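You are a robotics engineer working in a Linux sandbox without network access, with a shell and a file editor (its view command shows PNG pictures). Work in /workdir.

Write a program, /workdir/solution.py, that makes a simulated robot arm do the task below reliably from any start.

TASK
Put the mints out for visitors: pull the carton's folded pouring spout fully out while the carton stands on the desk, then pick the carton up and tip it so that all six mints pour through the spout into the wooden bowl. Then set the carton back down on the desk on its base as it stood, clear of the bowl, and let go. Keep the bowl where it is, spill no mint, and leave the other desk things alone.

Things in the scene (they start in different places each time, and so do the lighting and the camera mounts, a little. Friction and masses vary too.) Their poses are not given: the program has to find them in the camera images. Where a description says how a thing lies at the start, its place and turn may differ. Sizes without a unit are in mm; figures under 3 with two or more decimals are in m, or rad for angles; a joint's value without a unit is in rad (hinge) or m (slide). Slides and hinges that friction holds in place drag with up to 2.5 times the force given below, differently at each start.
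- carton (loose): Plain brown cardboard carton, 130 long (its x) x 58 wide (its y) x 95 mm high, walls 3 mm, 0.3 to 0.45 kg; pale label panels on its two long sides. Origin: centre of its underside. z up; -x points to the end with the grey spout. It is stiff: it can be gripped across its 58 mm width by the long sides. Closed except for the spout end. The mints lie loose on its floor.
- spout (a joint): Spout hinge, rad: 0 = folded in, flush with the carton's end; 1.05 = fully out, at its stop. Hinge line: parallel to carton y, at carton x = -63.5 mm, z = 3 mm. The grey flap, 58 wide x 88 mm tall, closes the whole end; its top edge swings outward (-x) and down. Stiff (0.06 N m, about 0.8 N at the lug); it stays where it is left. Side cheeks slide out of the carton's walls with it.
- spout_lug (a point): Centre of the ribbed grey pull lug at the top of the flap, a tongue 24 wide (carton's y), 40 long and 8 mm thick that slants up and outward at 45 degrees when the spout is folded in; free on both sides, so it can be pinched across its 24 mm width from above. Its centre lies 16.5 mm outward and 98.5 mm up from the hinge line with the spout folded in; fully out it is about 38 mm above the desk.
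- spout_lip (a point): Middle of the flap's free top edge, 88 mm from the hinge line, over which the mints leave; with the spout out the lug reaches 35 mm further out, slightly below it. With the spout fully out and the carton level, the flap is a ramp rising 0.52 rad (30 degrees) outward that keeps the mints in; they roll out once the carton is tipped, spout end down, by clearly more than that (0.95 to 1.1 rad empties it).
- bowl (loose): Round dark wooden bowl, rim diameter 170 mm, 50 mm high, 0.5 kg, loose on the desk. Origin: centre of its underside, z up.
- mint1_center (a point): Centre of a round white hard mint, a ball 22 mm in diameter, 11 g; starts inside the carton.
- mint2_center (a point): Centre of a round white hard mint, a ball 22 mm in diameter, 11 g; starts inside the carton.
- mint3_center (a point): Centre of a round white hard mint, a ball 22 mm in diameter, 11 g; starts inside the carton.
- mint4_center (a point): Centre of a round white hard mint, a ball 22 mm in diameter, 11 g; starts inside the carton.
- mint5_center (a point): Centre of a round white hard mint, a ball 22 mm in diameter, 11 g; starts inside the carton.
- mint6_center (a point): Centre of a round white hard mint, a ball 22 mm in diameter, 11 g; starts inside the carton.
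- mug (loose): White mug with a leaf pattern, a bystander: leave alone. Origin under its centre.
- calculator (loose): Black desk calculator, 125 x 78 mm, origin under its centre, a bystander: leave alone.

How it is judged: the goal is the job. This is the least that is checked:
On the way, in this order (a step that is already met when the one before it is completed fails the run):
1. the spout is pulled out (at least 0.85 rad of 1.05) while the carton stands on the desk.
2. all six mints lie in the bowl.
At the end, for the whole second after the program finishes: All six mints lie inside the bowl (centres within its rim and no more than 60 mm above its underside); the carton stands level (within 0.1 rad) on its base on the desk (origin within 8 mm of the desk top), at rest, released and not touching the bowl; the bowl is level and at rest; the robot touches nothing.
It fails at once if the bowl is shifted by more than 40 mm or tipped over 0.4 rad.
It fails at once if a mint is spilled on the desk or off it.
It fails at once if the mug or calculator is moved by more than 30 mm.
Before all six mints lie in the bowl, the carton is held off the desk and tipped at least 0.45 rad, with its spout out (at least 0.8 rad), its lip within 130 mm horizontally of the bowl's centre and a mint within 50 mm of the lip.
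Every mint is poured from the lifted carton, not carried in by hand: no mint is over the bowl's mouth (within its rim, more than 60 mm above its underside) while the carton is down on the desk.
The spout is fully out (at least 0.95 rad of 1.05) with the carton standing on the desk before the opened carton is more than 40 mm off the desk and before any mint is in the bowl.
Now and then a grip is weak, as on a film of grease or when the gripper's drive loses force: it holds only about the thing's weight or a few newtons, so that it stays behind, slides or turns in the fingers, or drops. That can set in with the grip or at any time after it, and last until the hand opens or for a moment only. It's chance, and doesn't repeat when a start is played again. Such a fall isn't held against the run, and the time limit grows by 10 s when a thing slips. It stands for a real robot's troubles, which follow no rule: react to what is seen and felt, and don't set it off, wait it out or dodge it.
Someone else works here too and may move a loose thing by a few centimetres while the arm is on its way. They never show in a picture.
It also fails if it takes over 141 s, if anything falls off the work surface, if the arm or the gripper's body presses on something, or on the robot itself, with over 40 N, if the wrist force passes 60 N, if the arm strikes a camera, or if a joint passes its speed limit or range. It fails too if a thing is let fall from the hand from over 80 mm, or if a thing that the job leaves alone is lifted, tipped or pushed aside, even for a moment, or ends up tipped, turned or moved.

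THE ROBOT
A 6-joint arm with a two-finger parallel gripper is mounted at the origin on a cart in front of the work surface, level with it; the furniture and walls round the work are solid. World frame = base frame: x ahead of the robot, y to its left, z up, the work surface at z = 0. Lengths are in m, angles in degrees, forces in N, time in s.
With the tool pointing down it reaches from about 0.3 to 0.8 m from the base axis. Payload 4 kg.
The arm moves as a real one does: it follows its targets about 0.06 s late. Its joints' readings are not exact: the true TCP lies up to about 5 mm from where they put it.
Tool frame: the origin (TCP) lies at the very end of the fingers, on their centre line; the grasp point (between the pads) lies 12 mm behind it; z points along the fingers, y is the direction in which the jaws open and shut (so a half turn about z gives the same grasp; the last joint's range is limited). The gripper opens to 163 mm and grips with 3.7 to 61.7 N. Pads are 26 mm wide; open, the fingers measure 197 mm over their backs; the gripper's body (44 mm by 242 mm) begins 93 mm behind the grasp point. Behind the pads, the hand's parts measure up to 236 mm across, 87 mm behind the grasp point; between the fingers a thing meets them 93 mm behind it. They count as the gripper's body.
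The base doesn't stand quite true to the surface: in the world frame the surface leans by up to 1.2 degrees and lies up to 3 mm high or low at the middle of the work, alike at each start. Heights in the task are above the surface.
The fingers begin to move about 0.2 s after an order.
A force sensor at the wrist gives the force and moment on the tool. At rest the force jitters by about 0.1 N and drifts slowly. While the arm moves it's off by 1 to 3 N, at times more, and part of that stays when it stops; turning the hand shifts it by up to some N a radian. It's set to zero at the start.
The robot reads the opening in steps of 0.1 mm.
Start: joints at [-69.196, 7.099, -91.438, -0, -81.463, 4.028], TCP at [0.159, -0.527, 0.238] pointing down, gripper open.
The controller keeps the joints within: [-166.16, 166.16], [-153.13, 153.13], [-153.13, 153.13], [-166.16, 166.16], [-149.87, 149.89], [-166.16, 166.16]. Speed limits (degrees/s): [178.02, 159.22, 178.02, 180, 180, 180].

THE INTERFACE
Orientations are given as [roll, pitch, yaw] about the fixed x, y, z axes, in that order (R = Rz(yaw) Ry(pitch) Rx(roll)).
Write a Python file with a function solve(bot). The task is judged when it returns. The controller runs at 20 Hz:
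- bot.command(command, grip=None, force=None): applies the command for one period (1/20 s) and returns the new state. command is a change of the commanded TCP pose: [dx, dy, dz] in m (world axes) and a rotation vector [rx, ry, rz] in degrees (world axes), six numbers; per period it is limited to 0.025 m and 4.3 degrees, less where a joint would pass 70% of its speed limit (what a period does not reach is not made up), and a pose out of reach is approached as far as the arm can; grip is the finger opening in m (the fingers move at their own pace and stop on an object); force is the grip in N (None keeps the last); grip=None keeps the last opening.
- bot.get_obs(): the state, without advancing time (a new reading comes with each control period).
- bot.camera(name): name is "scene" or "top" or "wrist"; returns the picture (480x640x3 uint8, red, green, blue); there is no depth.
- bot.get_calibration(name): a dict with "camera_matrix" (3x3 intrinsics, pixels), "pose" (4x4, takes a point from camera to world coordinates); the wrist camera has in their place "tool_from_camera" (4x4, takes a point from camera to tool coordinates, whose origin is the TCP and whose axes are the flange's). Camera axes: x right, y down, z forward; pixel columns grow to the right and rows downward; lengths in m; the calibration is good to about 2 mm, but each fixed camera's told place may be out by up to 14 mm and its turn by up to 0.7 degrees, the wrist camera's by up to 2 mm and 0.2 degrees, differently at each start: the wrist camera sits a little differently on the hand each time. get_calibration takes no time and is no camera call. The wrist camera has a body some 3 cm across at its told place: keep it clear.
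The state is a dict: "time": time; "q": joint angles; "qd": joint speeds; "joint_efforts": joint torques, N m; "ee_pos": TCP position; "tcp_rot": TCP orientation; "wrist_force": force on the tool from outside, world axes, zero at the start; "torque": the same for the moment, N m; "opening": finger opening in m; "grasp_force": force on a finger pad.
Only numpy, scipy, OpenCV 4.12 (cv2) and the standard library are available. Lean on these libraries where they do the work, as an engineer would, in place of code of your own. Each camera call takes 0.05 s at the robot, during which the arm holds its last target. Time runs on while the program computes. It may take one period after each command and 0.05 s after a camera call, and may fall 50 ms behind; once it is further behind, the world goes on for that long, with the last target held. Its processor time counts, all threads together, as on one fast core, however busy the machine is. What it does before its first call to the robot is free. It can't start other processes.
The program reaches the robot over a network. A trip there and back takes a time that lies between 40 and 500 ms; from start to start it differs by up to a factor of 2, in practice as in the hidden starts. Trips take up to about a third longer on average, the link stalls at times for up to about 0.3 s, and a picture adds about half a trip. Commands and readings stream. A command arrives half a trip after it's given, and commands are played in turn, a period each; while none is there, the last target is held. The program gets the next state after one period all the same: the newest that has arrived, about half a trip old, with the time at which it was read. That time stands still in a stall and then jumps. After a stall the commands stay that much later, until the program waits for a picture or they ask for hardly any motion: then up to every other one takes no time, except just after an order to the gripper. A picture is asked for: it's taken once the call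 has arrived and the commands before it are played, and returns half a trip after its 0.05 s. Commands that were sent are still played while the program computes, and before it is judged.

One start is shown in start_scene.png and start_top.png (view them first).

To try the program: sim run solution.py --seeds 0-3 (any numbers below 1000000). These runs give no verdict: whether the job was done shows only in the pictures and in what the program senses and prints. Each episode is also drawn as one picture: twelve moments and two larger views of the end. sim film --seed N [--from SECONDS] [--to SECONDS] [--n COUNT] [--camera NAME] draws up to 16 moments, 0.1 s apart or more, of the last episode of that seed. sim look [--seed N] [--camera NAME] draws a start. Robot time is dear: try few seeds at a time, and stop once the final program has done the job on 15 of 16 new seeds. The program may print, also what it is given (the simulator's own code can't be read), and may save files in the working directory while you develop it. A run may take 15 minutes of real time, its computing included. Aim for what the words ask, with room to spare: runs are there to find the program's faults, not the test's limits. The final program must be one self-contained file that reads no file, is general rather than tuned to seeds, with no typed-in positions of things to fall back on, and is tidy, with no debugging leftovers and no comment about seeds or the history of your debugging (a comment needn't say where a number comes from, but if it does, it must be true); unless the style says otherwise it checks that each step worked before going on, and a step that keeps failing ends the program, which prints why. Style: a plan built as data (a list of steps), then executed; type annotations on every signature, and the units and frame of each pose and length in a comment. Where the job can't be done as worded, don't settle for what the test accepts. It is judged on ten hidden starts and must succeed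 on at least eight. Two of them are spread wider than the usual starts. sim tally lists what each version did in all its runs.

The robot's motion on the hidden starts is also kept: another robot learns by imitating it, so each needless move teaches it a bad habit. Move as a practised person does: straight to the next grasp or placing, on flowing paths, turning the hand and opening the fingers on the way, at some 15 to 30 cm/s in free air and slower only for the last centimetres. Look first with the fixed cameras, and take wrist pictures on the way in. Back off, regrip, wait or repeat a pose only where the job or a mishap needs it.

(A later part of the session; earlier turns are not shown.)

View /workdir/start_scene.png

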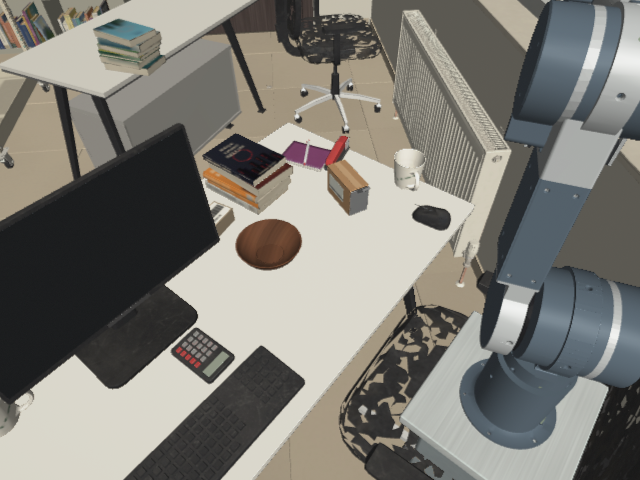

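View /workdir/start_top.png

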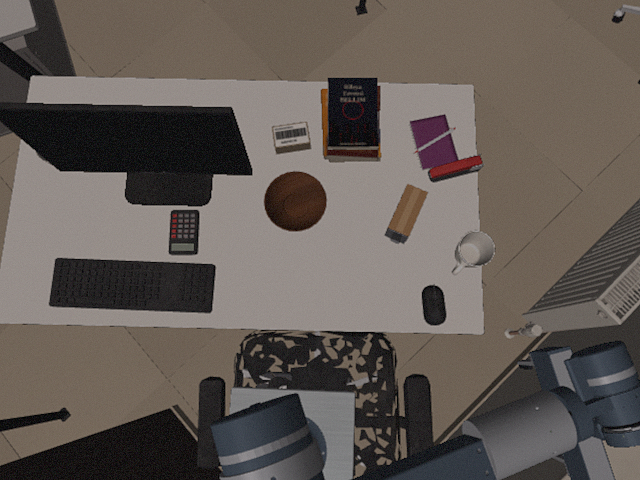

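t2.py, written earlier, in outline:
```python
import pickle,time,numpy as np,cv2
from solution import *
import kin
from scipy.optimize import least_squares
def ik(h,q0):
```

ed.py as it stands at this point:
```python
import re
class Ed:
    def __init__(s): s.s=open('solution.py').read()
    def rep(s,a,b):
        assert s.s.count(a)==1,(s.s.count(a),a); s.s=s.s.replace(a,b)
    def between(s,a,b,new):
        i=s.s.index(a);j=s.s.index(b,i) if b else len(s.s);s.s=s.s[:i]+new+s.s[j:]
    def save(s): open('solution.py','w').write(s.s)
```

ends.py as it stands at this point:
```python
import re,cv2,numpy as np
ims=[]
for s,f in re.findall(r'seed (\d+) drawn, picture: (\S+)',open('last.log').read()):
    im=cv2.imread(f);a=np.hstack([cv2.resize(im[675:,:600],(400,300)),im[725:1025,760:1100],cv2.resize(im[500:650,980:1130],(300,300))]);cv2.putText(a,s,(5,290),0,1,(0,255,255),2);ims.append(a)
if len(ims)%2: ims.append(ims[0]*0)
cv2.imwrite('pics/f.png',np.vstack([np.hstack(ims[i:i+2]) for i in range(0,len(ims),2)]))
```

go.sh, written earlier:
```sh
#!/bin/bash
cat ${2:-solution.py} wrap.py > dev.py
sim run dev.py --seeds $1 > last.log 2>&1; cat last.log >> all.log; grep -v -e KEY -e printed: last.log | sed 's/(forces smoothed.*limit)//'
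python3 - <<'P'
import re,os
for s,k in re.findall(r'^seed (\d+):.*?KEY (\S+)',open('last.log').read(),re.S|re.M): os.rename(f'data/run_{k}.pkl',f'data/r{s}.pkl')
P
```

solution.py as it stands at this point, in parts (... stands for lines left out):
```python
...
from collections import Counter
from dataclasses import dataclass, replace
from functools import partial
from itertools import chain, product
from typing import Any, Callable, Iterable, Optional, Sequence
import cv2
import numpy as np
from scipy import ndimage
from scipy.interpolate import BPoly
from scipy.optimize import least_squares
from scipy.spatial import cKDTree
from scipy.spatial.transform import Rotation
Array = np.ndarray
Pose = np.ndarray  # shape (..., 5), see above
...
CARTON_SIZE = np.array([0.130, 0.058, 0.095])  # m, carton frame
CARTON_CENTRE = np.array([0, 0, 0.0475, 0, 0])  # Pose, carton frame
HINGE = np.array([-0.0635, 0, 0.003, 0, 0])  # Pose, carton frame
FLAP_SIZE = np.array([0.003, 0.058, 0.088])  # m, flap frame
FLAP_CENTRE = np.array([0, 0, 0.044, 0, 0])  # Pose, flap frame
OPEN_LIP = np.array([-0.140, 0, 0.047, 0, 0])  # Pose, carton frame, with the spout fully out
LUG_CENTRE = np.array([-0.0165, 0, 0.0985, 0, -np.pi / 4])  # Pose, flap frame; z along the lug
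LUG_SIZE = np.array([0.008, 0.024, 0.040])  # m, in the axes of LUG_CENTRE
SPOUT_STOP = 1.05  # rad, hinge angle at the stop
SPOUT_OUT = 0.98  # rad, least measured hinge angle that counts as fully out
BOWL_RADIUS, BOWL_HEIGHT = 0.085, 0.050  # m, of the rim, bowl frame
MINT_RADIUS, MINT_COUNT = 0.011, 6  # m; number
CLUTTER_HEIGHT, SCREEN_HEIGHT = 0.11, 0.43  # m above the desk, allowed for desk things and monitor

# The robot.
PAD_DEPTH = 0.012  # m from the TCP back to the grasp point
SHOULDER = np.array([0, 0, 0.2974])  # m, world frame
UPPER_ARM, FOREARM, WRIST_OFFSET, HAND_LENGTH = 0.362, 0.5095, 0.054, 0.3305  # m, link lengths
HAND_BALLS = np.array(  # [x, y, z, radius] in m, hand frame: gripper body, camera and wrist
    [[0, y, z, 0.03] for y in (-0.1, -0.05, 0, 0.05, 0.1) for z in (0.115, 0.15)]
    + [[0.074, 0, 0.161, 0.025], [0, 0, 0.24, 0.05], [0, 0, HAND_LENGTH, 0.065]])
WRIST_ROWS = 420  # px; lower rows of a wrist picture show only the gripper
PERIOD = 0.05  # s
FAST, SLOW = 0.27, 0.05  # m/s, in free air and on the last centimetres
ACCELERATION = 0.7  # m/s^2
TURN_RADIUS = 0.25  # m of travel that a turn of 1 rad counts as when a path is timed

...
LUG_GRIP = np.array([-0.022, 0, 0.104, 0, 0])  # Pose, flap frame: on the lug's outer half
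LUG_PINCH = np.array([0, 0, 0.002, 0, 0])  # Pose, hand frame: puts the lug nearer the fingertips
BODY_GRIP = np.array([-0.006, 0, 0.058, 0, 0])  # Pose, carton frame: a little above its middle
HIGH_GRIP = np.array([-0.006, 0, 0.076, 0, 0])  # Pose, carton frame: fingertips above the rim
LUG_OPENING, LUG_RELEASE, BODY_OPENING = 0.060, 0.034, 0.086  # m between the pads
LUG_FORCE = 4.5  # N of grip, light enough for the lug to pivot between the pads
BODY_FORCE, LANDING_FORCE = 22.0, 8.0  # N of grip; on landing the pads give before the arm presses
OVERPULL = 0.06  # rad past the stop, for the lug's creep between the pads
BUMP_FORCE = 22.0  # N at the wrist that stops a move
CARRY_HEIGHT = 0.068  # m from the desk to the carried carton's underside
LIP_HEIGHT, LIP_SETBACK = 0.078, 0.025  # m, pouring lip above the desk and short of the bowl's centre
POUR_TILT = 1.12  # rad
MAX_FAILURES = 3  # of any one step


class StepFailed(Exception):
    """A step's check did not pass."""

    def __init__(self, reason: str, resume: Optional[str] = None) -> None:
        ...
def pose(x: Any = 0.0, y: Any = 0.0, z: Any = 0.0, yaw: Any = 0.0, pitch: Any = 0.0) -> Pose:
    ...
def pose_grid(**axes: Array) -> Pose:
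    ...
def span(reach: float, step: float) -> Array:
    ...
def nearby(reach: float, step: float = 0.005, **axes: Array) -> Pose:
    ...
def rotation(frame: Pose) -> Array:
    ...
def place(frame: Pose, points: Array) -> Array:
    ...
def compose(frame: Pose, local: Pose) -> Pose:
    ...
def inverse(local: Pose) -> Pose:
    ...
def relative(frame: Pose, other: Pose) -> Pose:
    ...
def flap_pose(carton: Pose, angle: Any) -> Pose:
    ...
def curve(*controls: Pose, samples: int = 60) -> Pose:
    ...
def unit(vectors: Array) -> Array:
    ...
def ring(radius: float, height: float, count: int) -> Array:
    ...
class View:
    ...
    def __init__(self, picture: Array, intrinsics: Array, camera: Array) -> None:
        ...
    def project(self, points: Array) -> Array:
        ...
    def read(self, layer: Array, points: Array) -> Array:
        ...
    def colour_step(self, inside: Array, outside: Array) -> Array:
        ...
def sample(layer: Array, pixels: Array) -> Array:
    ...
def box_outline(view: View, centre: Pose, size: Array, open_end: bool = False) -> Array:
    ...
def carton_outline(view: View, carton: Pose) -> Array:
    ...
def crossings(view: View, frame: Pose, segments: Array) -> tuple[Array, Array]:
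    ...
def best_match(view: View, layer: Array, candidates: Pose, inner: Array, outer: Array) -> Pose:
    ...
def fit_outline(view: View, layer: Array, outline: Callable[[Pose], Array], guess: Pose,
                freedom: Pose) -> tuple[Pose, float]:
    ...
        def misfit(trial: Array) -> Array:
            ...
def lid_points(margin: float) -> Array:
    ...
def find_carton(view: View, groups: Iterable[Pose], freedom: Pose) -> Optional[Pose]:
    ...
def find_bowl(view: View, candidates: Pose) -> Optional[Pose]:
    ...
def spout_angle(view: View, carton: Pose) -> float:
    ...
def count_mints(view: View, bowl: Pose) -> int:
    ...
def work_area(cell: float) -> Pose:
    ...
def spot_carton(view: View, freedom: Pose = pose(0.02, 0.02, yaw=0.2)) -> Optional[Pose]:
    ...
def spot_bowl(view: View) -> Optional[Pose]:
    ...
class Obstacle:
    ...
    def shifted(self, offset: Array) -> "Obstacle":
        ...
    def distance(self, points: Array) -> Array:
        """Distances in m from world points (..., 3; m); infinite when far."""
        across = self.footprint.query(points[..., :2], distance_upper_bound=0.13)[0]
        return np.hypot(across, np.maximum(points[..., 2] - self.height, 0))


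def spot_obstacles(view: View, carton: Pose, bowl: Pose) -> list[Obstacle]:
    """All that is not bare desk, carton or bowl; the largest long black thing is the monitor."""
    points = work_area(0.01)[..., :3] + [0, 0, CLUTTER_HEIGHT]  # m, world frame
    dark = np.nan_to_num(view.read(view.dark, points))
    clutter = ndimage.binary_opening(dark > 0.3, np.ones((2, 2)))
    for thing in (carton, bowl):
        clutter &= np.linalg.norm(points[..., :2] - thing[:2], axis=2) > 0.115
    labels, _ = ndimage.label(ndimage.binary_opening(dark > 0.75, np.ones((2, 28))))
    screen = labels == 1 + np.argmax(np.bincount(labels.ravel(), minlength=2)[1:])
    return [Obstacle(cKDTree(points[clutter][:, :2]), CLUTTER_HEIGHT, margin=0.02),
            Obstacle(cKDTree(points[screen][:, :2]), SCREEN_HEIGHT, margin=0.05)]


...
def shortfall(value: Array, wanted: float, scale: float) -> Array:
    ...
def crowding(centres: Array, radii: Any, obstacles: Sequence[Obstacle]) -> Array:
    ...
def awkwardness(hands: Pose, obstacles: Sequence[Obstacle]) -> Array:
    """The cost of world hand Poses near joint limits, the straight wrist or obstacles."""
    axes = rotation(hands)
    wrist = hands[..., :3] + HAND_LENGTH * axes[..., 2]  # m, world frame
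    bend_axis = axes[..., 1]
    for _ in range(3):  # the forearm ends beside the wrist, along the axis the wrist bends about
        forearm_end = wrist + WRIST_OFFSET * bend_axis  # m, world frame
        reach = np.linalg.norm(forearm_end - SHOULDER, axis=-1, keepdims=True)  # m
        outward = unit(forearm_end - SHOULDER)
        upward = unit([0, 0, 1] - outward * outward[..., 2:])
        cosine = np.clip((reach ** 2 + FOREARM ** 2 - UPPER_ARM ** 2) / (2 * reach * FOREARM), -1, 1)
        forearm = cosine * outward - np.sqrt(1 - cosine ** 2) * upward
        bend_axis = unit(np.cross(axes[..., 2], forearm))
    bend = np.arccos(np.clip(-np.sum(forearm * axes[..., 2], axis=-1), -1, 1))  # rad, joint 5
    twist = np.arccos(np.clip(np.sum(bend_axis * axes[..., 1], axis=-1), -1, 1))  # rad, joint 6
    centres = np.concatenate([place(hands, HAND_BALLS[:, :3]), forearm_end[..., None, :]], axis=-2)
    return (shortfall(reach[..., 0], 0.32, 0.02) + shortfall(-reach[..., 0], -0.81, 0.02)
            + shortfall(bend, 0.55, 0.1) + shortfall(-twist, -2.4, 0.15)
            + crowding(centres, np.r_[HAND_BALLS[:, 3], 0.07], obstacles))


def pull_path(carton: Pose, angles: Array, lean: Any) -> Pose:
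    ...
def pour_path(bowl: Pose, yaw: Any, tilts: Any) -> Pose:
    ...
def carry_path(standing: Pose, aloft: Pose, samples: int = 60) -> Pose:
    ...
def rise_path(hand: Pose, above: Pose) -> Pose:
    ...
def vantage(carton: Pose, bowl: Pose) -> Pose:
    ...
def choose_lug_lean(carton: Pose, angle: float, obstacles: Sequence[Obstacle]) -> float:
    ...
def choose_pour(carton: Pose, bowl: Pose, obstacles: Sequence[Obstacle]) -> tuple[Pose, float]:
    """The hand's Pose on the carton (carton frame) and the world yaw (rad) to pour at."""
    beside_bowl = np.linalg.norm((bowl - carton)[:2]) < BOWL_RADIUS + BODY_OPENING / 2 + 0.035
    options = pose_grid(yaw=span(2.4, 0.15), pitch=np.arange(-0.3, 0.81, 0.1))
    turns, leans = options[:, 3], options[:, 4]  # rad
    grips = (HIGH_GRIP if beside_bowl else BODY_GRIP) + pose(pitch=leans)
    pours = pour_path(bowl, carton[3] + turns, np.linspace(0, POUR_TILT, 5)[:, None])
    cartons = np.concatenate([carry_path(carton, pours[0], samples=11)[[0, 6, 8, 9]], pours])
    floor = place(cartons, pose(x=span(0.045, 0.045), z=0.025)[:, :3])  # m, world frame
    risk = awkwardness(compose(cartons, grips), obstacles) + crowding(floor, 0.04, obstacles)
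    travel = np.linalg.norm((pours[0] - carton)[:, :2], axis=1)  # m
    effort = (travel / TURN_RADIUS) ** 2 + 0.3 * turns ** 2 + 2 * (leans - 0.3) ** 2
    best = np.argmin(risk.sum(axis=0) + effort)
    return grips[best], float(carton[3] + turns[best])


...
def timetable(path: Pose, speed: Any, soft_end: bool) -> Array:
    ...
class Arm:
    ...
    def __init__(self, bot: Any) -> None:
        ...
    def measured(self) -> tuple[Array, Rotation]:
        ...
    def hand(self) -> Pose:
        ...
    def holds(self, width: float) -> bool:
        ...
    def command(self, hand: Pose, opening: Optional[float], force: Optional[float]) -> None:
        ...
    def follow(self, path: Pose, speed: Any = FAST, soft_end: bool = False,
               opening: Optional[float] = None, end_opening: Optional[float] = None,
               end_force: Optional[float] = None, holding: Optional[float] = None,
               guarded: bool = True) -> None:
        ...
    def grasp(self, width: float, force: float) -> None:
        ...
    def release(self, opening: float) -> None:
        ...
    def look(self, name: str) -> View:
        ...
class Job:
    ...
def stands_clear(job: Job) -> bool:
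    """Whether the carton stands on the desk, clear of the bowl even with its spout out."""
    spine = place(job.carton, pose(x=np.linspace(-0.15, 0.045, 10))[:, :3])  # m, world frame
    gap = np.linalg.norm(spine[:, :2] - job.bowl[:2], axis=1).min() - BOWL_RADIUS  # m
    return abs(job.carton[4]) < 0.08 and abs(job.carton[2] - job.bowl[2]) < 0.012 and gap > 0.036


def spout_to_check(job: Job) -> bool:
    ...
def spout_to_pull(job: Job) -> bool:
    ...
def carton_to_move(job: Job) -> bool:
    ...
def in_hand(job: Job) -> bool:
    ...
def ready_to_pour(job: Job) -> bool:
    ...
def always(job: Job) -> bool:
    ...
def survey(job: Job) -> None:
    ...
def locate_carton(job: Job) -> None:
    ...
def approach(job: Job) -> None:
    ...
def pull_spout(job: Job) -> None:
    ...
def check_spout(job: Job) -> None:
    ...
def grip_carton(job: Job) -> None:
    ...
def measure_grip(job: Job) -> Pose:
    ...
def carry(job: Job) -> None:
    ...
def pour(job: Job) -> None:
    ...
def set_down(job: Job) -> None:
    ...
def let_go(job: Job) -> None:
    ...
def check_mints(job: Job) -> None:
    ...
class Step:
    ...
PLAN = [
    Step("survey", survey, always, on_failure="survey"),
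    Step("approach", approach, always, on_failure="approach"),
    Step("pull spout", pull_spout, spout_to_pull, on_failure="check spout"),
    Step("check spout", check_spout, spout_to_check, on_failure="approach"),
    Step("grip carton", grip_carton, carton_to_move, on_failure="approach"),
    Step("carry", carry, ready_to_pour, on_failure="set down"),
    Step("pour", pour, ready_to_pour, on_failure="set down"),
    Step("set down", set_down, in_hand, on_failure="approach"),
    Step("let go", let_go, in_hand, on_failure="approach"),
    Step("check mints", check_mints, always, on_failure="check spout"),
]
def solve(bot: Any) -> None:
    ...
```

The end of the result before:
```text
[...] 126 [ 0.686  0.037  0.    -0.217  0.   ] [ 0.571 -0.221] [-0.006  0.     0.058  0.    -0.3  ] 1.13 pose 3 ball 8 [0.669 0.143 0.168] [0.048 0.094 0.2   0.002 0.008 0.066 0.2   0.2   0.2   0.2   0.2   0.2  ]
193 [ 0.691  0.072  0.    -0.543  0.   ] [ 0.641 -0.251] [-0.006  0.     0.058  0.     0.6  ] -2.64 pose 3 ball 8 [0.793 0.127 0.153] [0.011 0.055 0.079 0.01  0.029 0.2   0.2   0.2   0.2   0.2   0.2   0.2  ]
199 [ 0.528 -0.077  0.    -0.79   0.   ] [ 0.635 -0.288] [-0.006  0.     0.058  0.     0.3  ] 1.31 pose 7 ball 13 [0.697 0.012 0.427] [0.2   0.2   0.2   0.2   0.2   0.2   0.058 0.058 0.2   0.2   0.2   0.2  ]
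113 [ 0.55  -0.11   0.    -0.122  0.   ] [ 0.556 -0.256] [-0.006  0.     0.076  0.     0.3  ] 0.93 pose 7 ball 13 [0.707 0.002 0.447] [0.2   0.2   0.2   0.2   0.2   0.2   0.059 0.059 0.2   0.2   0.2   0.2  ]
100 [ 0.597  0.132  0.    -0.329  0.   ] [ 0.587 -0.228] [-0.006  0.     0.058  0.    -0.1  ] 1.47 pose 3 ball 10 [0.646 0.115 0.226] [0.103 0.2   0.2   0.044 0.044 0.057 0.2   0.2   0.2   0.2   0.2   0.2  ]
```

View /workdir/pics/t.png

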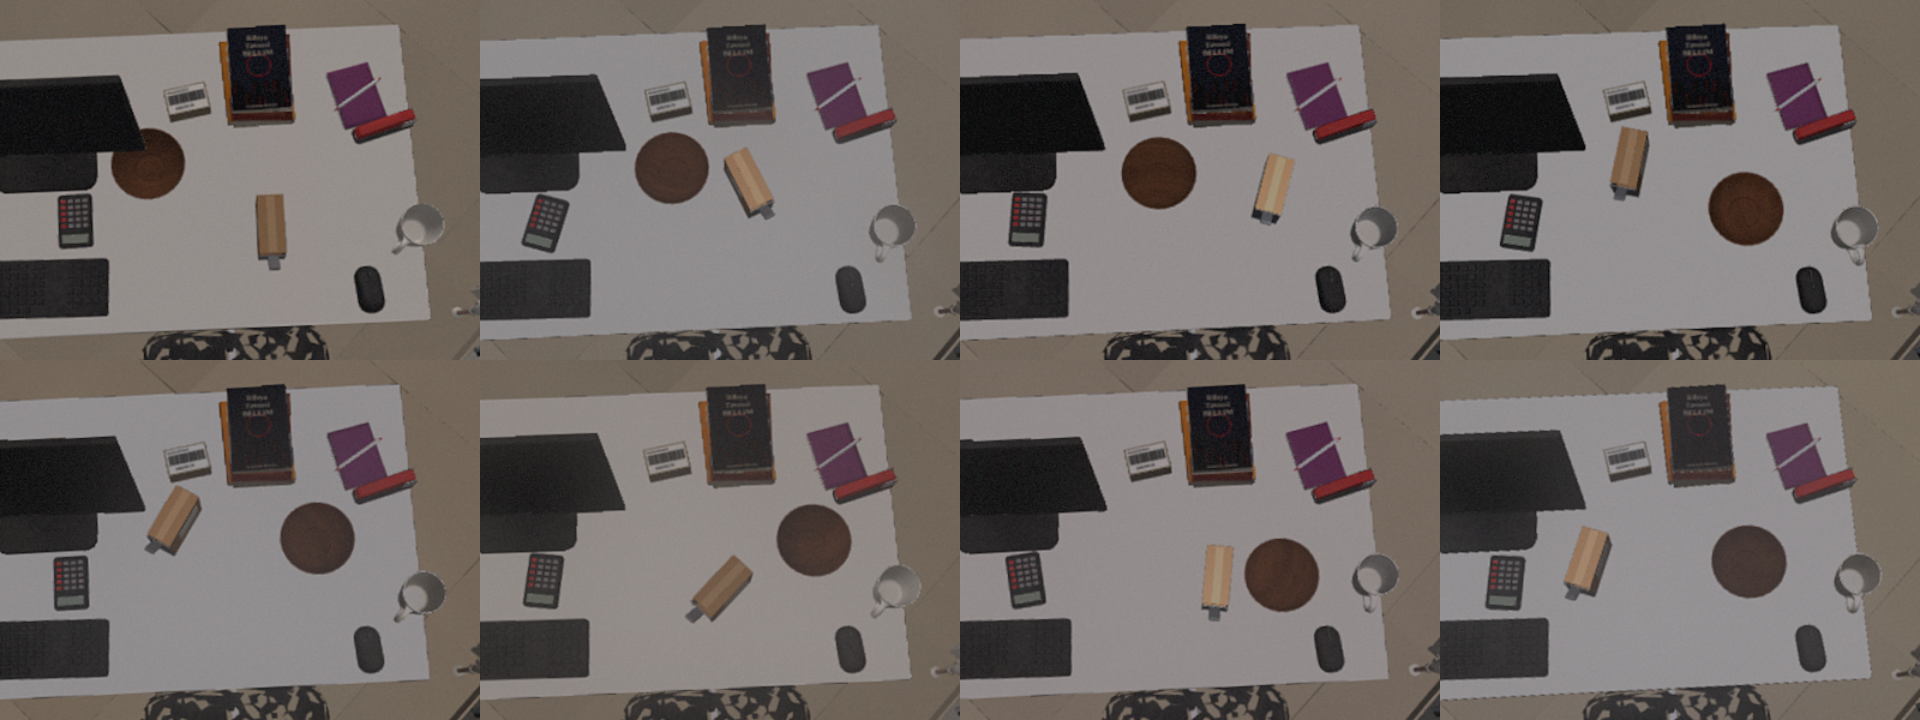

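```bash
cd /workdir; cat > t8.py <<'E'
from t2 import *
out=[];ft=[]
for s in range(24):
    d=pickle.load(open(f'data/s{s}.pkl','rb'));V=[View(d[n],d['c_'+n]['camera_matrix'],d['c_'+n]['pose']) for n in('top','scene')];row=[]
    for X,dirs in (([.718,.126,.406],([1,-1],[.4,-1])),([.694,.122,.098],([1,.7],[1,.2]))):
        px=[]
        for v,dr in zip(V,dirs):
            p=v.project(np.array(X));m=ndimage.binary_opening((v.dark>.95)&(v.warm<.5),np.ones((2,2)))
            yy,xx=np.indices(m.shape);m&=np.hypot(xx-p[0],yy-p[1])<28;l,_=ndimage.label(m);m=l==1+np.argmax(np.bincount(l.ravel(),minlength=2)[1:])
            P=np.c_[xx[m],yy[m]].astype(float);px.append(P[np.argmax(P@dr)] if len(P) else p)
        H=cv2.triangulatePoints(V[0].projection,V[1].projection,*px);row+=list(H[:3,0]/H[3,0])
    out.append(row);F=spot_obstacles(V[0],spot_carton(V[0]),spot_bowl(V[0]))[1].footprint.data;ft.append([F[F[:,1]<.25,0].min(),F[:,1].min()])
print(np.median(out,0),np.std(out,0),np.median(ft,0),np.std(ft,0))
E
python3 t8.py; sim film --seed 9 --from 19 --to 22 --n 4 --camera scene
```

```text
[0.685 0.121 0.469 0.66  0.117 0.177] [0.011 0.007 0.016 0.017 0.012 0.04 ] [0.68 0.14] [0.011 0.009]
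picture: /workdir/pics/part_0_9.png
```

```bash
cd /workdir; cat > t9.py <<'E'
from t2 import *
rows=[]
for n,(a,b,c,e) in (('scene',(80,280,130,270)),('top',(50,250,170,310))):
  ims=[]
  for s in (1,2,5,9,14,22):
    d=pickle.load(open(f'data/s{s}.pkl','rb'));v=View(d[n],d['c_'+n]['camera_matrix'],d['c_'+n]['pose']);im=d[n][...,::-1].copy()
    for X,col in (([[.718,.126,.406],[.694,.122,.098]],(0,255,0)),([[.685,.121,.469],[.66,.117,.177]],(0,0,255))):
        for p in v.project(np.array(X)): cv2.circle(im,tuple(p.round().astype(int)),2,col,-1)
    ims.append(cv2.resize(im[a:b,c:e],None,fx=2,fy=2))
  rows.append(np.hstack(ims))
cv2.imwrite('pics/t.png',np.vstack(rows))
E
python3 t9.py
```

View /workdir/pics/t.png

View /workdir/pics/part_0_9.png

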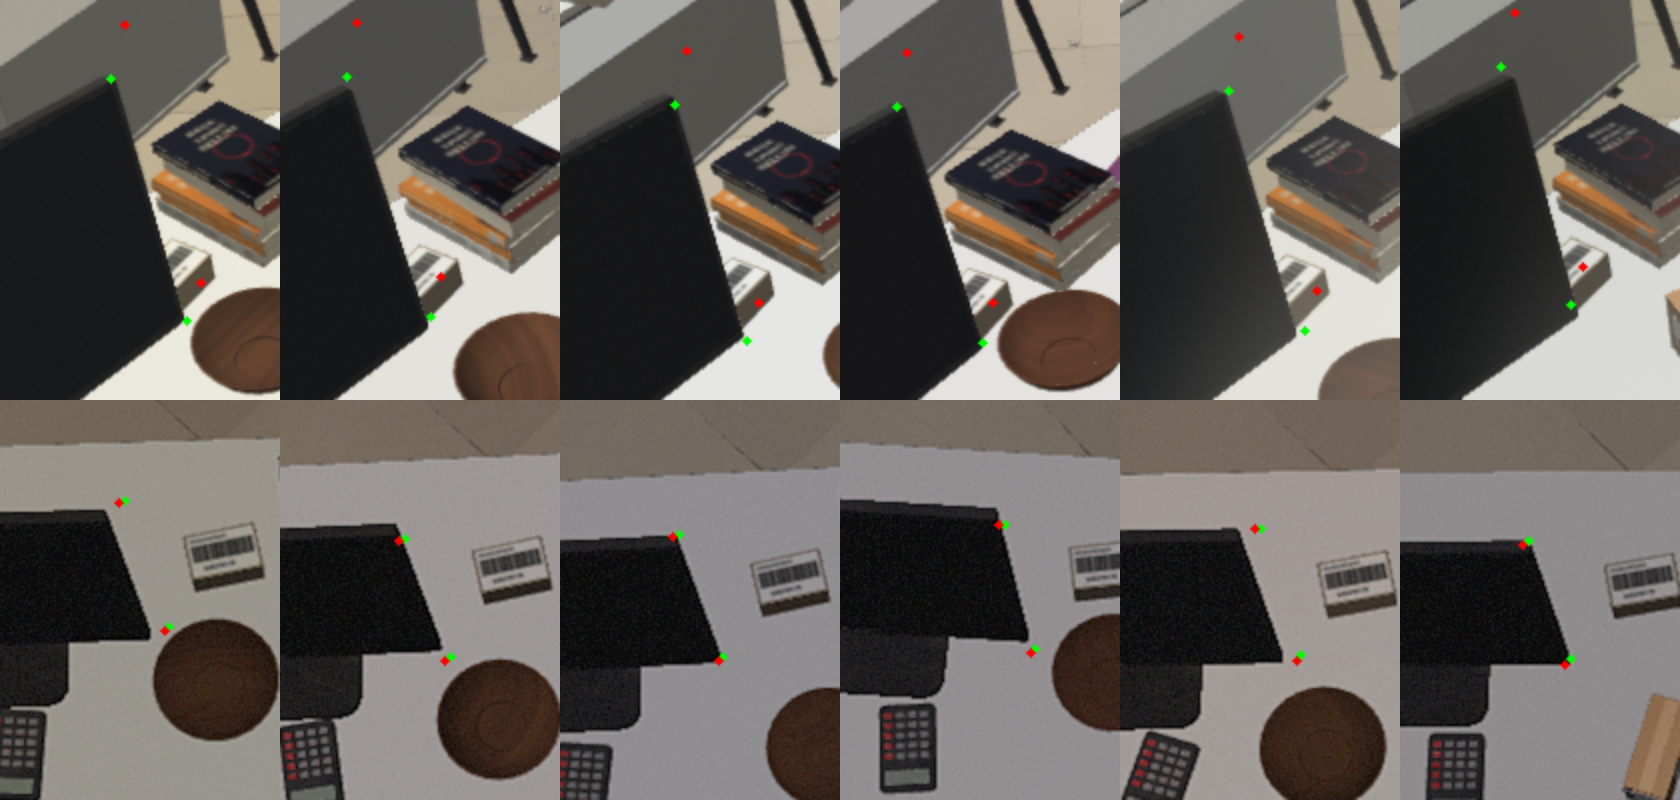

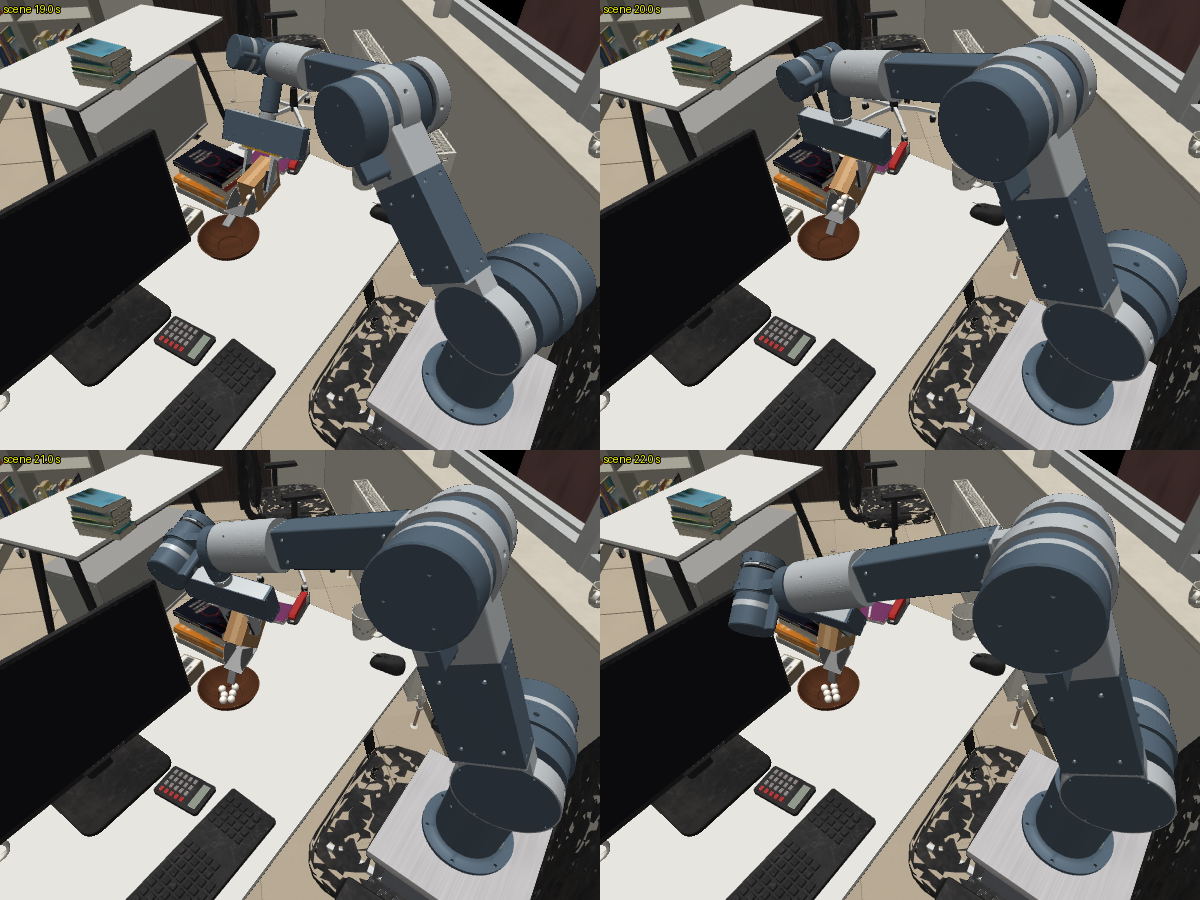

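```bash
cd /workdir; python3 - <<'E'
from ed import Ed
e=Ed()
e.rep("0.11, 0.43  #","0.11, 0.41  #");e.rep("POUR_TILT = 1.12","POUR_TILT = 1.05")
e.rep("[0, 0, 0.24, 0.05], [0, 0, HAND_LENGTH, 0.065]","[0, 0, 0.24, 0.04], [0, 0, HAND_LENGTH, 0.06]")
e.rep("shortfall(-reach[..., 0], -0.81, 0.02)\n","shortfall(-reach[..., 0], -0.81, 0.02)\n            + shortfall(-reach[..., 0], -0.85, 0.0003)\n")
e.between("    options = pose_grid(yaw","    travel =",'''    options = pose_grid(x=span(0.03, 0.03), yaw=span(2.25, 0.15), pitch=np.arange(-0.4, 0.71, 0.1))
    shifts, turns, leans = options[:, [0, 3, 4]].T  # m along the carton; rad; rad
    grips = (HIGH_GRIP if beside_bowl else BODY_GRIP) + pose(x=shifts, pitch=leans)
    pours = pour_path(bowl, carton[3] + turns, np.linspace(0, POUR_TILT, 4)[:, None])
    cartons = np.concatenate([carry_path(carton, pours[0], samples=11)[[0, 6, 8, 9]], pours])
    floor = place(cartons, SPINE[::3] + [0, 0, 0.025])  # m, world frame
    depth = place(inverse(grips), lid_points(0))[..., 2].max(axis=-1)  # m, lid into the hand
    risk = (awkwardness(compose(cartons, grips), obstacles) + crowding(floor, 0.04, obstacles)
            + shortfall(PALM_DEPTH - depth, 0.012, 0.001))
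''')
e.rep("    effort = (travel / TURN_RADIUS) ** 2 + 0.3 * turns ** 2 + 2 * (leans - 0.3) ** 2","    effort = ((travel / TURN_RADIUS) ** 2 + 0.3 * turns ** 2 + 2 * (leans - 0.3) ** 2\n              + (shifts / 0.02) ** 2)")
e.rep("SHOULDER = ","PALM_DEPTH = 0.087  # m from the grasp point back to the gripper's body\nSHOULDER = ")
e.rep("SPOUT_STOP = ","SPINE = np.linspace([-0.15, 0, 0], [0.045, 0, 0], 10)  # m, carton frame: under lug, spout and body\nSPOUT_STOP = ")
e.rep("place(job.carton, pose(x=np.linspace(-0.15, 0.045, 10))[:, :3])","place(job.carton, SPINE)")
e.rep("        across = self.footprint.query(points[..., :2], distance_upper_bound=0.13)[0]\n","        low = points[..., 2] < self.height + 0.13\n        across = np.full(low.shape, np.inf)\n        across[low] = self.footprint.query(points[low][:, :2], distance_upper_bound=0.13)[0]\n")
e.save()
E
OMP_NUM_THREADS=1 python3 t6.py | tail -12;  OMP_NUM_THREADS=1 python3 t7.py
```

```text
luglean [(146, -0.1), (193, -0.1), (125, -0.05), (161, 0.225), (150, 0.3), (115, 0.3)]
glean [(112, -0.4), (128, -0.4), (126, -0.4), (159, 0.7), (104, 0.7), (127, 0.7)]
pyaw [(193, -2.643), (162, -2.233), (150, -1.914), (111, 1.542), (171, 1.574), (117, 1.694)]
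clut [(165, 0.007), (167, 0.007), (177, 0.007), (147, 0.083), (190, 0.083), (123, 0.089)]
mon [(162, -0.025), (116, 0.003), (130, 0.009), (190, 0.2), (189, 0.2), (185, 0.2)]
cartclut [(193, 0.002), (133, 0.021), (144, 0.022), (181, 0.2), (182, 0.2), (177, 0.2)]
q3min [(168, -133.563), (136, -129.743), (143, -129.581), (115, -103.635), (161, -98.327), (135, -97.651)]
q3max [(128, -91.564), (166, -90.205), (184, -87.782), (111, -37.736), (193, -37.707), (116, -31.526)]
q5max [(115, -68.87), (161, -67.079), (150, -65.931), (112, -34.861), (126, -34.754), (128, -33.932)]
q6 [(146, 81.96), (132, 88.621), (179, 90.036), (150, 135.229), (193, 136.839), (162, 143.628)]
vis [(199, 0.0), (162, 0.3), (168, 0.33), (194, 1.0), (189, 1.0), (198, 1.0)]
lugclut [(100, 0.024), (176, 0.027), (181, 0.032), (185, 0.194), (163, 0.201), (124, 0.201)]
162 [ 0.528 -0.139  0.     0.017  0.   ] [0.688 0.134] [0.024 0.    0.058 0.    0.5  ] -2.23 pose 11 ball 7 [0.716 0.088 0.354] [ 0.2    0.2    0.2    0.095  0.091  0.099  0.2    0.2    0.2    0.073  0.01  -0.025]
116 [ 0.632 -0.138  0.     0.409  0.   ] [0.674 0.034] [-0.006  0.     0.058  0.     0.6  ] -1.69 pose 11 ball 13 [0.667 0.142 0.476] [0.2   0.2   0.2   0.2   0.2   0.2   0.2   0.2   0.2   0.2   0.069 0.003]
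130 [ 0.615 -0.238  0.    -0.279  0.   ] [0.662 0.018] [-0.006  0.     0.058  0.     0.5  ] -1.48 pose 11 ball 13 [0.635 0.151 0.454] [0.2   0.2   0.2   0.2   0.2   0.2   0.2   0.2   0.2   0.2   0.053 0.009]
126 [ 0.686  0.037  0.    -0.217  0.   ] [ 0.571 -0.221] [-0.036  0.     0.058  0.    -0.4  ] 0.98 pose 3 ball 8 [0.629 0.152 0.164] [0.049 0.094 0.2   0.041 0.047 0.095 0.2   0.2   0.2   0.2   0.2   0.2  ]
193 [ 0.691  0.072  0.    -0.543  0.   ] [ 0.641 -0.251] [0.024 0.    0.058 0.    0.4  ] -2.64 pose 0 ball 8 [0.659 0.208 0.223] [0.011 0.055 0.079 0.018 0.038 0.2   0.2   0.2   0.2   0.2   0.2   0.2  ]
199 [ 0.528 -0.077  0.    -0.79   0.   ] [ 0.635 -0.288] [-0.006  0.     0.058  0.     0.3  ] 1.31 pose 6 ball 13 [0.697 0.012 0.427] [0.2   0.2   0.2   0.2   0.2   0.2   0.059 0.059 0.2   0.2   0.2   0.2  ]
113 [ 0.55  -0.11   0.    -0.122  0.   ] [ 0.556 -0.256] [-0.006  0.     0.076  0.     0.3  ] 0.93 pose 6 ball 13 [0.707 0.002 0.447] [0.2   0.2   0.2   0.2   0.2   0.2   0.063 0.063 0.2   0.2   0.2   0.2  ]
100 [ 0.597  0.132  0.    -0.329  0.   ] [ 0.587 -0.228] [-0.006  0.     0.058  0.    -0.1  ] 1.47 pose 3 ball 10 [0.646 0.115 0.226] [0.103 0.2   0.2   0.044 0.044 0.057 0.2   0.2   0.2   0.2   0.2   0.2  ]
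```

```bash
cd /workdir; python3 - <<'E'
from ed import Ed
e=Ed()
e.rep("    labels, _ = ndimage.label(ndimage.binary_opening(dark > 0.75, np.ones((2, 28))))","    black = (dark > 0.75) & (view.read(view.tan, points) < 0.3)\n    labels, _ = ndimage.label(ndimage.binary_opening(ndimage.median_filter(black, 3),\n                                                     np.ones((2, 28))))")
e.save()
E
OMP_NUM_THREADS=1 python3 t7.py | head -3; python3 t8.py
cat > brief.sh <<'E'
grep -v -e drawn -e KEY -e printed: last.log | sed -E 's/\(forces smoothed.*limit\)//; s/bowl_from_top=\[[^]]*\] spout.*//; s/ +/ /g; s/( -?0\. ?)+\]/]/g'
E
./go.sh 162,116,126,193,113,100,199,176 >/dev/null; sh brief.sh; python3 ends.py
```

View /workdir/pics/f.png

```text
162 [ 0.528 -0.139  0.     0.017  0.   ] [0.688 0.134] [0.024 0.    0.058 0.    0.7  ] -2.23 pose 11 ball 11 [0.679 0.122 0.451] [0.2   0.2   0.2   0.2   0.2   0.2   0.2   0.2   0.2   0.2   0.079 0.01 ]
116 [ 0.632 -0.138  0.     0.409  0.   ] [0.674 0.034] [-0.006  0.     0.058  0.     0.6  ] -1.69 pose 11 ball 13 [0.667 0.142 0.476] [0.2   0.2   0.2   0.2   0.2   0.2   0.2   0.2   0.2   0.2   0.072 0.004]
130 [ 0.615 -0.238  0.    -0.279  0.   ] [0.662 0.018] [-0.006  0.     0.058  0.     0.5  ] -1.48 pose 11 ball 13 [0.635 0.151 0.454] [0.2   0.2   0.2   0.2   0.2   0.2   0.2   0.2   0.2   0.2   0.056 0.009]
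[0.685 0.121 0.469 0.66  0.117 0.177] [0.011 0.007 0.016 0.017 0.012 0.04 ] [0.68 0.14] [0.011 0.01 ]
seed 162: stopped at 24.53 s: the arm or the gripper's body pressed on something with over 40 N (arm wrist2 on monitor_c_c0) (24.53 s, 0.68 s of it while the program computed)
 peaks : {'wrist_N': 6.83, 'joint_speed': 0.46}
 [0.7 survey F0] carton=[ 0.5045 -0.133 0. 0.0195] bowl=[0.6633 0.1391] 
 [4.6 approach F4] carton=[ 0.5188 -0.1361 -0.0098 0.0219] bowl=[ 0.6732 0.1391 -0.0098] top_error=[ 0.0142 -0.0031 -0.0098] spout=0.07
 [8.3 pull spout F5] 
 [11.5 check spout F5] carton=[ 0.5159 -0.1356 -0.0052 0.0204] spout=1.04
 [14.2 grip carton F4] grip=[0.024 0. 0.058 0. 0.7 ] pour_yaw=-2.2296
 [18.6 carry F6] grip=[ 0.0264 -0. 0.0576 0. 0.708 ]
 [22.3 pour F5] poured=True
 Exception ignored in: <_io.TextIOWrapper mode='rw' encoding='UTF-8'>
 Traceback (most recent call last):
 return self._sock.send(b)
 BrokenPipeError: [Errno 32] Broken pipe
seed 116: ran (29.83 s, 0.9 s of it while the program computed)
 peaks : {'wrist_N': 6.81, 'joint_speed': 0.41}
 [0.6 survey F0] carton=[ 0.6112 -0.1224 0. 0.4054] bowl=[0.6543 0.0469] 
 [4.4 approach F4] carton=[ 0.6196 -0.13 -0.006 0.4349] bowl=[ 0.6601 0.0419 -0.006] top_error=[ 0.0084 -0.0076 -0.006] spout=0.06
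 [8.0 pull spout F6] 
 [10.7 check spout F6] carton=[ 0.6158 -0.1316 -0.0055 0.4281] spout=1.05
 [13.0 grip carton F4] grip=[-0.006 0. 0.058 0. 0.6 ] pour_yaw=-1.5219
 [16.6 carry F8] grip=[-0.0039 -0. 0.056 0. 0.6035]
 [20.1 pour F7] poured=True
 [24.7 set down F7] grip=[-0.0042 -0. 0.0561 0. 0.6015]
 [27.0 let go F7] carton=[ 0.6148 -0.1322 -0.0081 0.424]
 [28.3 check mints F0] 
 Done: the mints are in the bowl and the carton stands on the desk.
seed 126: ran (30.25 s, 0.56 s of it while the program computed)
 peaks : {'wrist_N': 15.25, 'joint_speed': 0.64}
 [0.7 survey F0] carton=[ 0.6725 0.0352 0. -0.2112] bowl=[ 0.5623 -0.2193] 
 [5.1 approach F3] carton=[ 0.6693 0.0411 -0.0076 -0.2073] bowl=[ 0.559 -0.2173 -0.0076] top_error=[-0.0032 0.0059 -0.0076] spout=0.07
 [8.7 pull spout F5] 
 [11.8 check spout F5] carton=[ 0.668 0.0402 -0.0072 -0.2085] spout=1.05
 [14.1 grip carton F3] grip=[-0.036 0. 0.058 0. -0.4 ] pour_yaw=0.9915
 [17.3 carry F8] grip=[-0.037 -0. 0.0562 0. -0.4168]
 [20.9 pour F6] poured=True
 [24.9 set down F6] grip=[-0.0373 -0. 0.0571 0. -0.4073]
 [27.6 let go F16] carton=[ 0.6669 0.0438 -0.0087 -0.2026]
 [28.6 check mints F0] 
 Done: the mints are in the bowl and the carton stands on the desk.
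seed 193: stopped at 10.29 s: the arm or the gripper's body pressed on something with over 40 N (gripper body/arm wrist3 on monitor_c_c0) (10.29 s, 0.22 s of it while the program computed)
 peaks : {'wrist_N': 40.13, 'joint_speed': 0.72}
 [0.4 survey F0] carton=[ 0.6751 0.0542 0. -0.5407] bowl=[ 0.6282 -0.2664] 
 [4.7 approach F3] carton=[ 0.6742 0.0729 -0.0082 -0.5121] bowl=[ 0.6287 -0.251 -0.0082] top_error=[-0.0009 0.0187 -0.0082] spout=0.05
 [8.2 pull spout F5] 
 Exception ignored in: <_io.TextIOWrapper mode='rw' encoding='UTF-8'>
 Traceback (most recent call last):
 return self._sock.send(b)
 BrokenPipeError: [Errno 32] Broken pipe
seed 113: ran (28.13 s, 1.21 s of it while the program computed)
 peaks : {'wrist_N': 12.93, 'joint_speed': 0.38}
 [0.6 survey F0] carton=[ 0.5497 -0.1022 0. -0.1206] bowl=[ 0.5553 -0.2482] 
 [4.3 approach F3] carton=[ 0.5388 -0.1062 -0.0054 -0.1138] bowl=[ 0.5448 -0.253 -0.0054] top_error=[-0.0108 -0.004 -0.0054] spout=0.06
 [7.8 pull spout F5] 
 [10.6 check spout F6] carton=[ 0.5375 -0.1057 -0.0054 -0.107] spout=1.05
 [12.9 grip carton F4] grip=[-0.006 0. 0.076 0. 0.3 ] pour_yaw=0.943
 [15.9 carry F8] grip=[-0.0043 0. 0.0748 0. 0.3082]
 [19.6 pour F7] poured=True
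 [23.8 set down F7] grip=[-0.0053 0. 0.0745 0. 0.3043]
 [26.5 let go F15] carton=[ 0.5374 -0.1064 -0.0069 -0.1105]
 [26.5 check mints F0] 
 Done: the mints are in the bowl and the carton stands on the desk.
seed 100: ran (28.84 s, 0.57 s of it while the program computed)
 peaks : {'wrist_N': 13.62, 'joint_speed': 0.48}
 [0.5 survey F0] carton=[ 0.5747 0.1068 0. -0.3193] bowl=[ 0.5678 -0.2488] 
 [4.3 approach F4] carton=[ 0.576 0.1361 -0.01 -0.301] bowl=[ 0.5711 -0.2246 -0.01] top_error=[ 0.0014 0.025 -0.01] spout=0.05
 [7.9 pull spout F7] 
 [10.6 check spout F3] carton=[ 0.5753 0.1344 -0.0081 -0.3042] spout=1.05
 [12.8 grip carton F3] grip=[-0.006 0. 0.058 0. -0.2 ] pour_yaw=1.6458
 [16.4 carry F6] grip=[-0.0068 0. 0.0553 0. -0.1901]
 [20.0 pour F5] poured=True
 [24.4 set down F6] grip=[-0.0061 0. 0.0562 0. -0.1978]
 [26.6 let go F15] carton=[ 0.5755 0.1356 -0.0092 -0.3047]
 [27.3 check mints F0] 
 Done: the mints are in the bowl and the carton stands on the desk.
seed 199: ran (31.99 s, 0.95 s of it while the program computed)
 peaks : {'wrist_N': 15.61, 'joint_speed': 0.42}
 [0.8 survey F0] carton=[ 0.5218 -0.076 0. -0.7804] bowl=[ 0.6289 -0.285] 
 [4.5 approach F3] carton=[ 0.5148 -0.0742 -0.0072 -0.7622] bowl=[ 0.6219 -0.2832 -0.0072] top_error=[-0.007 0.0018 -0.0072] spout=0.1
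 [8.0 pull spout F4] 
 [11.4 check spout F5] carton=[ 0.5141 -0.0735 -0.0051 -0.7533] spout=1.06
 [13.6 grip carton F4] grip=[-0.006 0. 0.058 0. 0.3 ] pour_yaw=1.3467
 [17.7 carry F7] grip=[-0.0043 0. 0.0563 0. 0.3099]
 [21.5 pour F7] poured=True
 [26.7 set down F7] grip=[-0.0041 0. 0.0559 0. 0.3085]
 [29.4 let go F16] carton=[ 0.5146 -0.0744 -0.0059 -0.7461]
 [30.4 check mints F0] 
 Done: the mints are in the bowl and the carton stands on the desk.
seed 176: ran (26.61 s, 0.43 s of it while the program computed)
 peaks : {'wrist_N': 8.37, 'joint_speed': 0.41}
 [0.7 survey F0] carton=[ 0.5972 -0.3605 0. -0.3236] bowl=[ 0.5783 -0.0482] 
 [3.8 approach F4] carton=[ 0.586 -0.35 -0.006 -0.3164] bowl=[ 0.5645 -0.0384 -0.006] top_error=[-0.0112 0.0105 -0.006] spout=0.06
 [7.2 pull spout F10] 
 [9.9 check spout F6] carton=[ 0.5844 -0.3493 -0.0051 -0.3108] spout=1.06
 [12.0 grip carton F7] grip=[-0.006 0. 0.058 0. 0.3 ] pour_yaw=-1.2108
 [14.8 carry F7] grip=[-0.0055 0. 0.0547 0. 0.3093]
 [18.3 pour F6] poured=True
 [22.0 set down F7] grip=[-0.005 0. 0.0573 0. 0.3062]
 [24.5 let go F6] carton=[ 0.584 -0.351 -0.0046 -0.3118]
 [25.1 check mints F0] 
 Done: the mints are in the bowl and the carton stands on the desk.
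8 run
```

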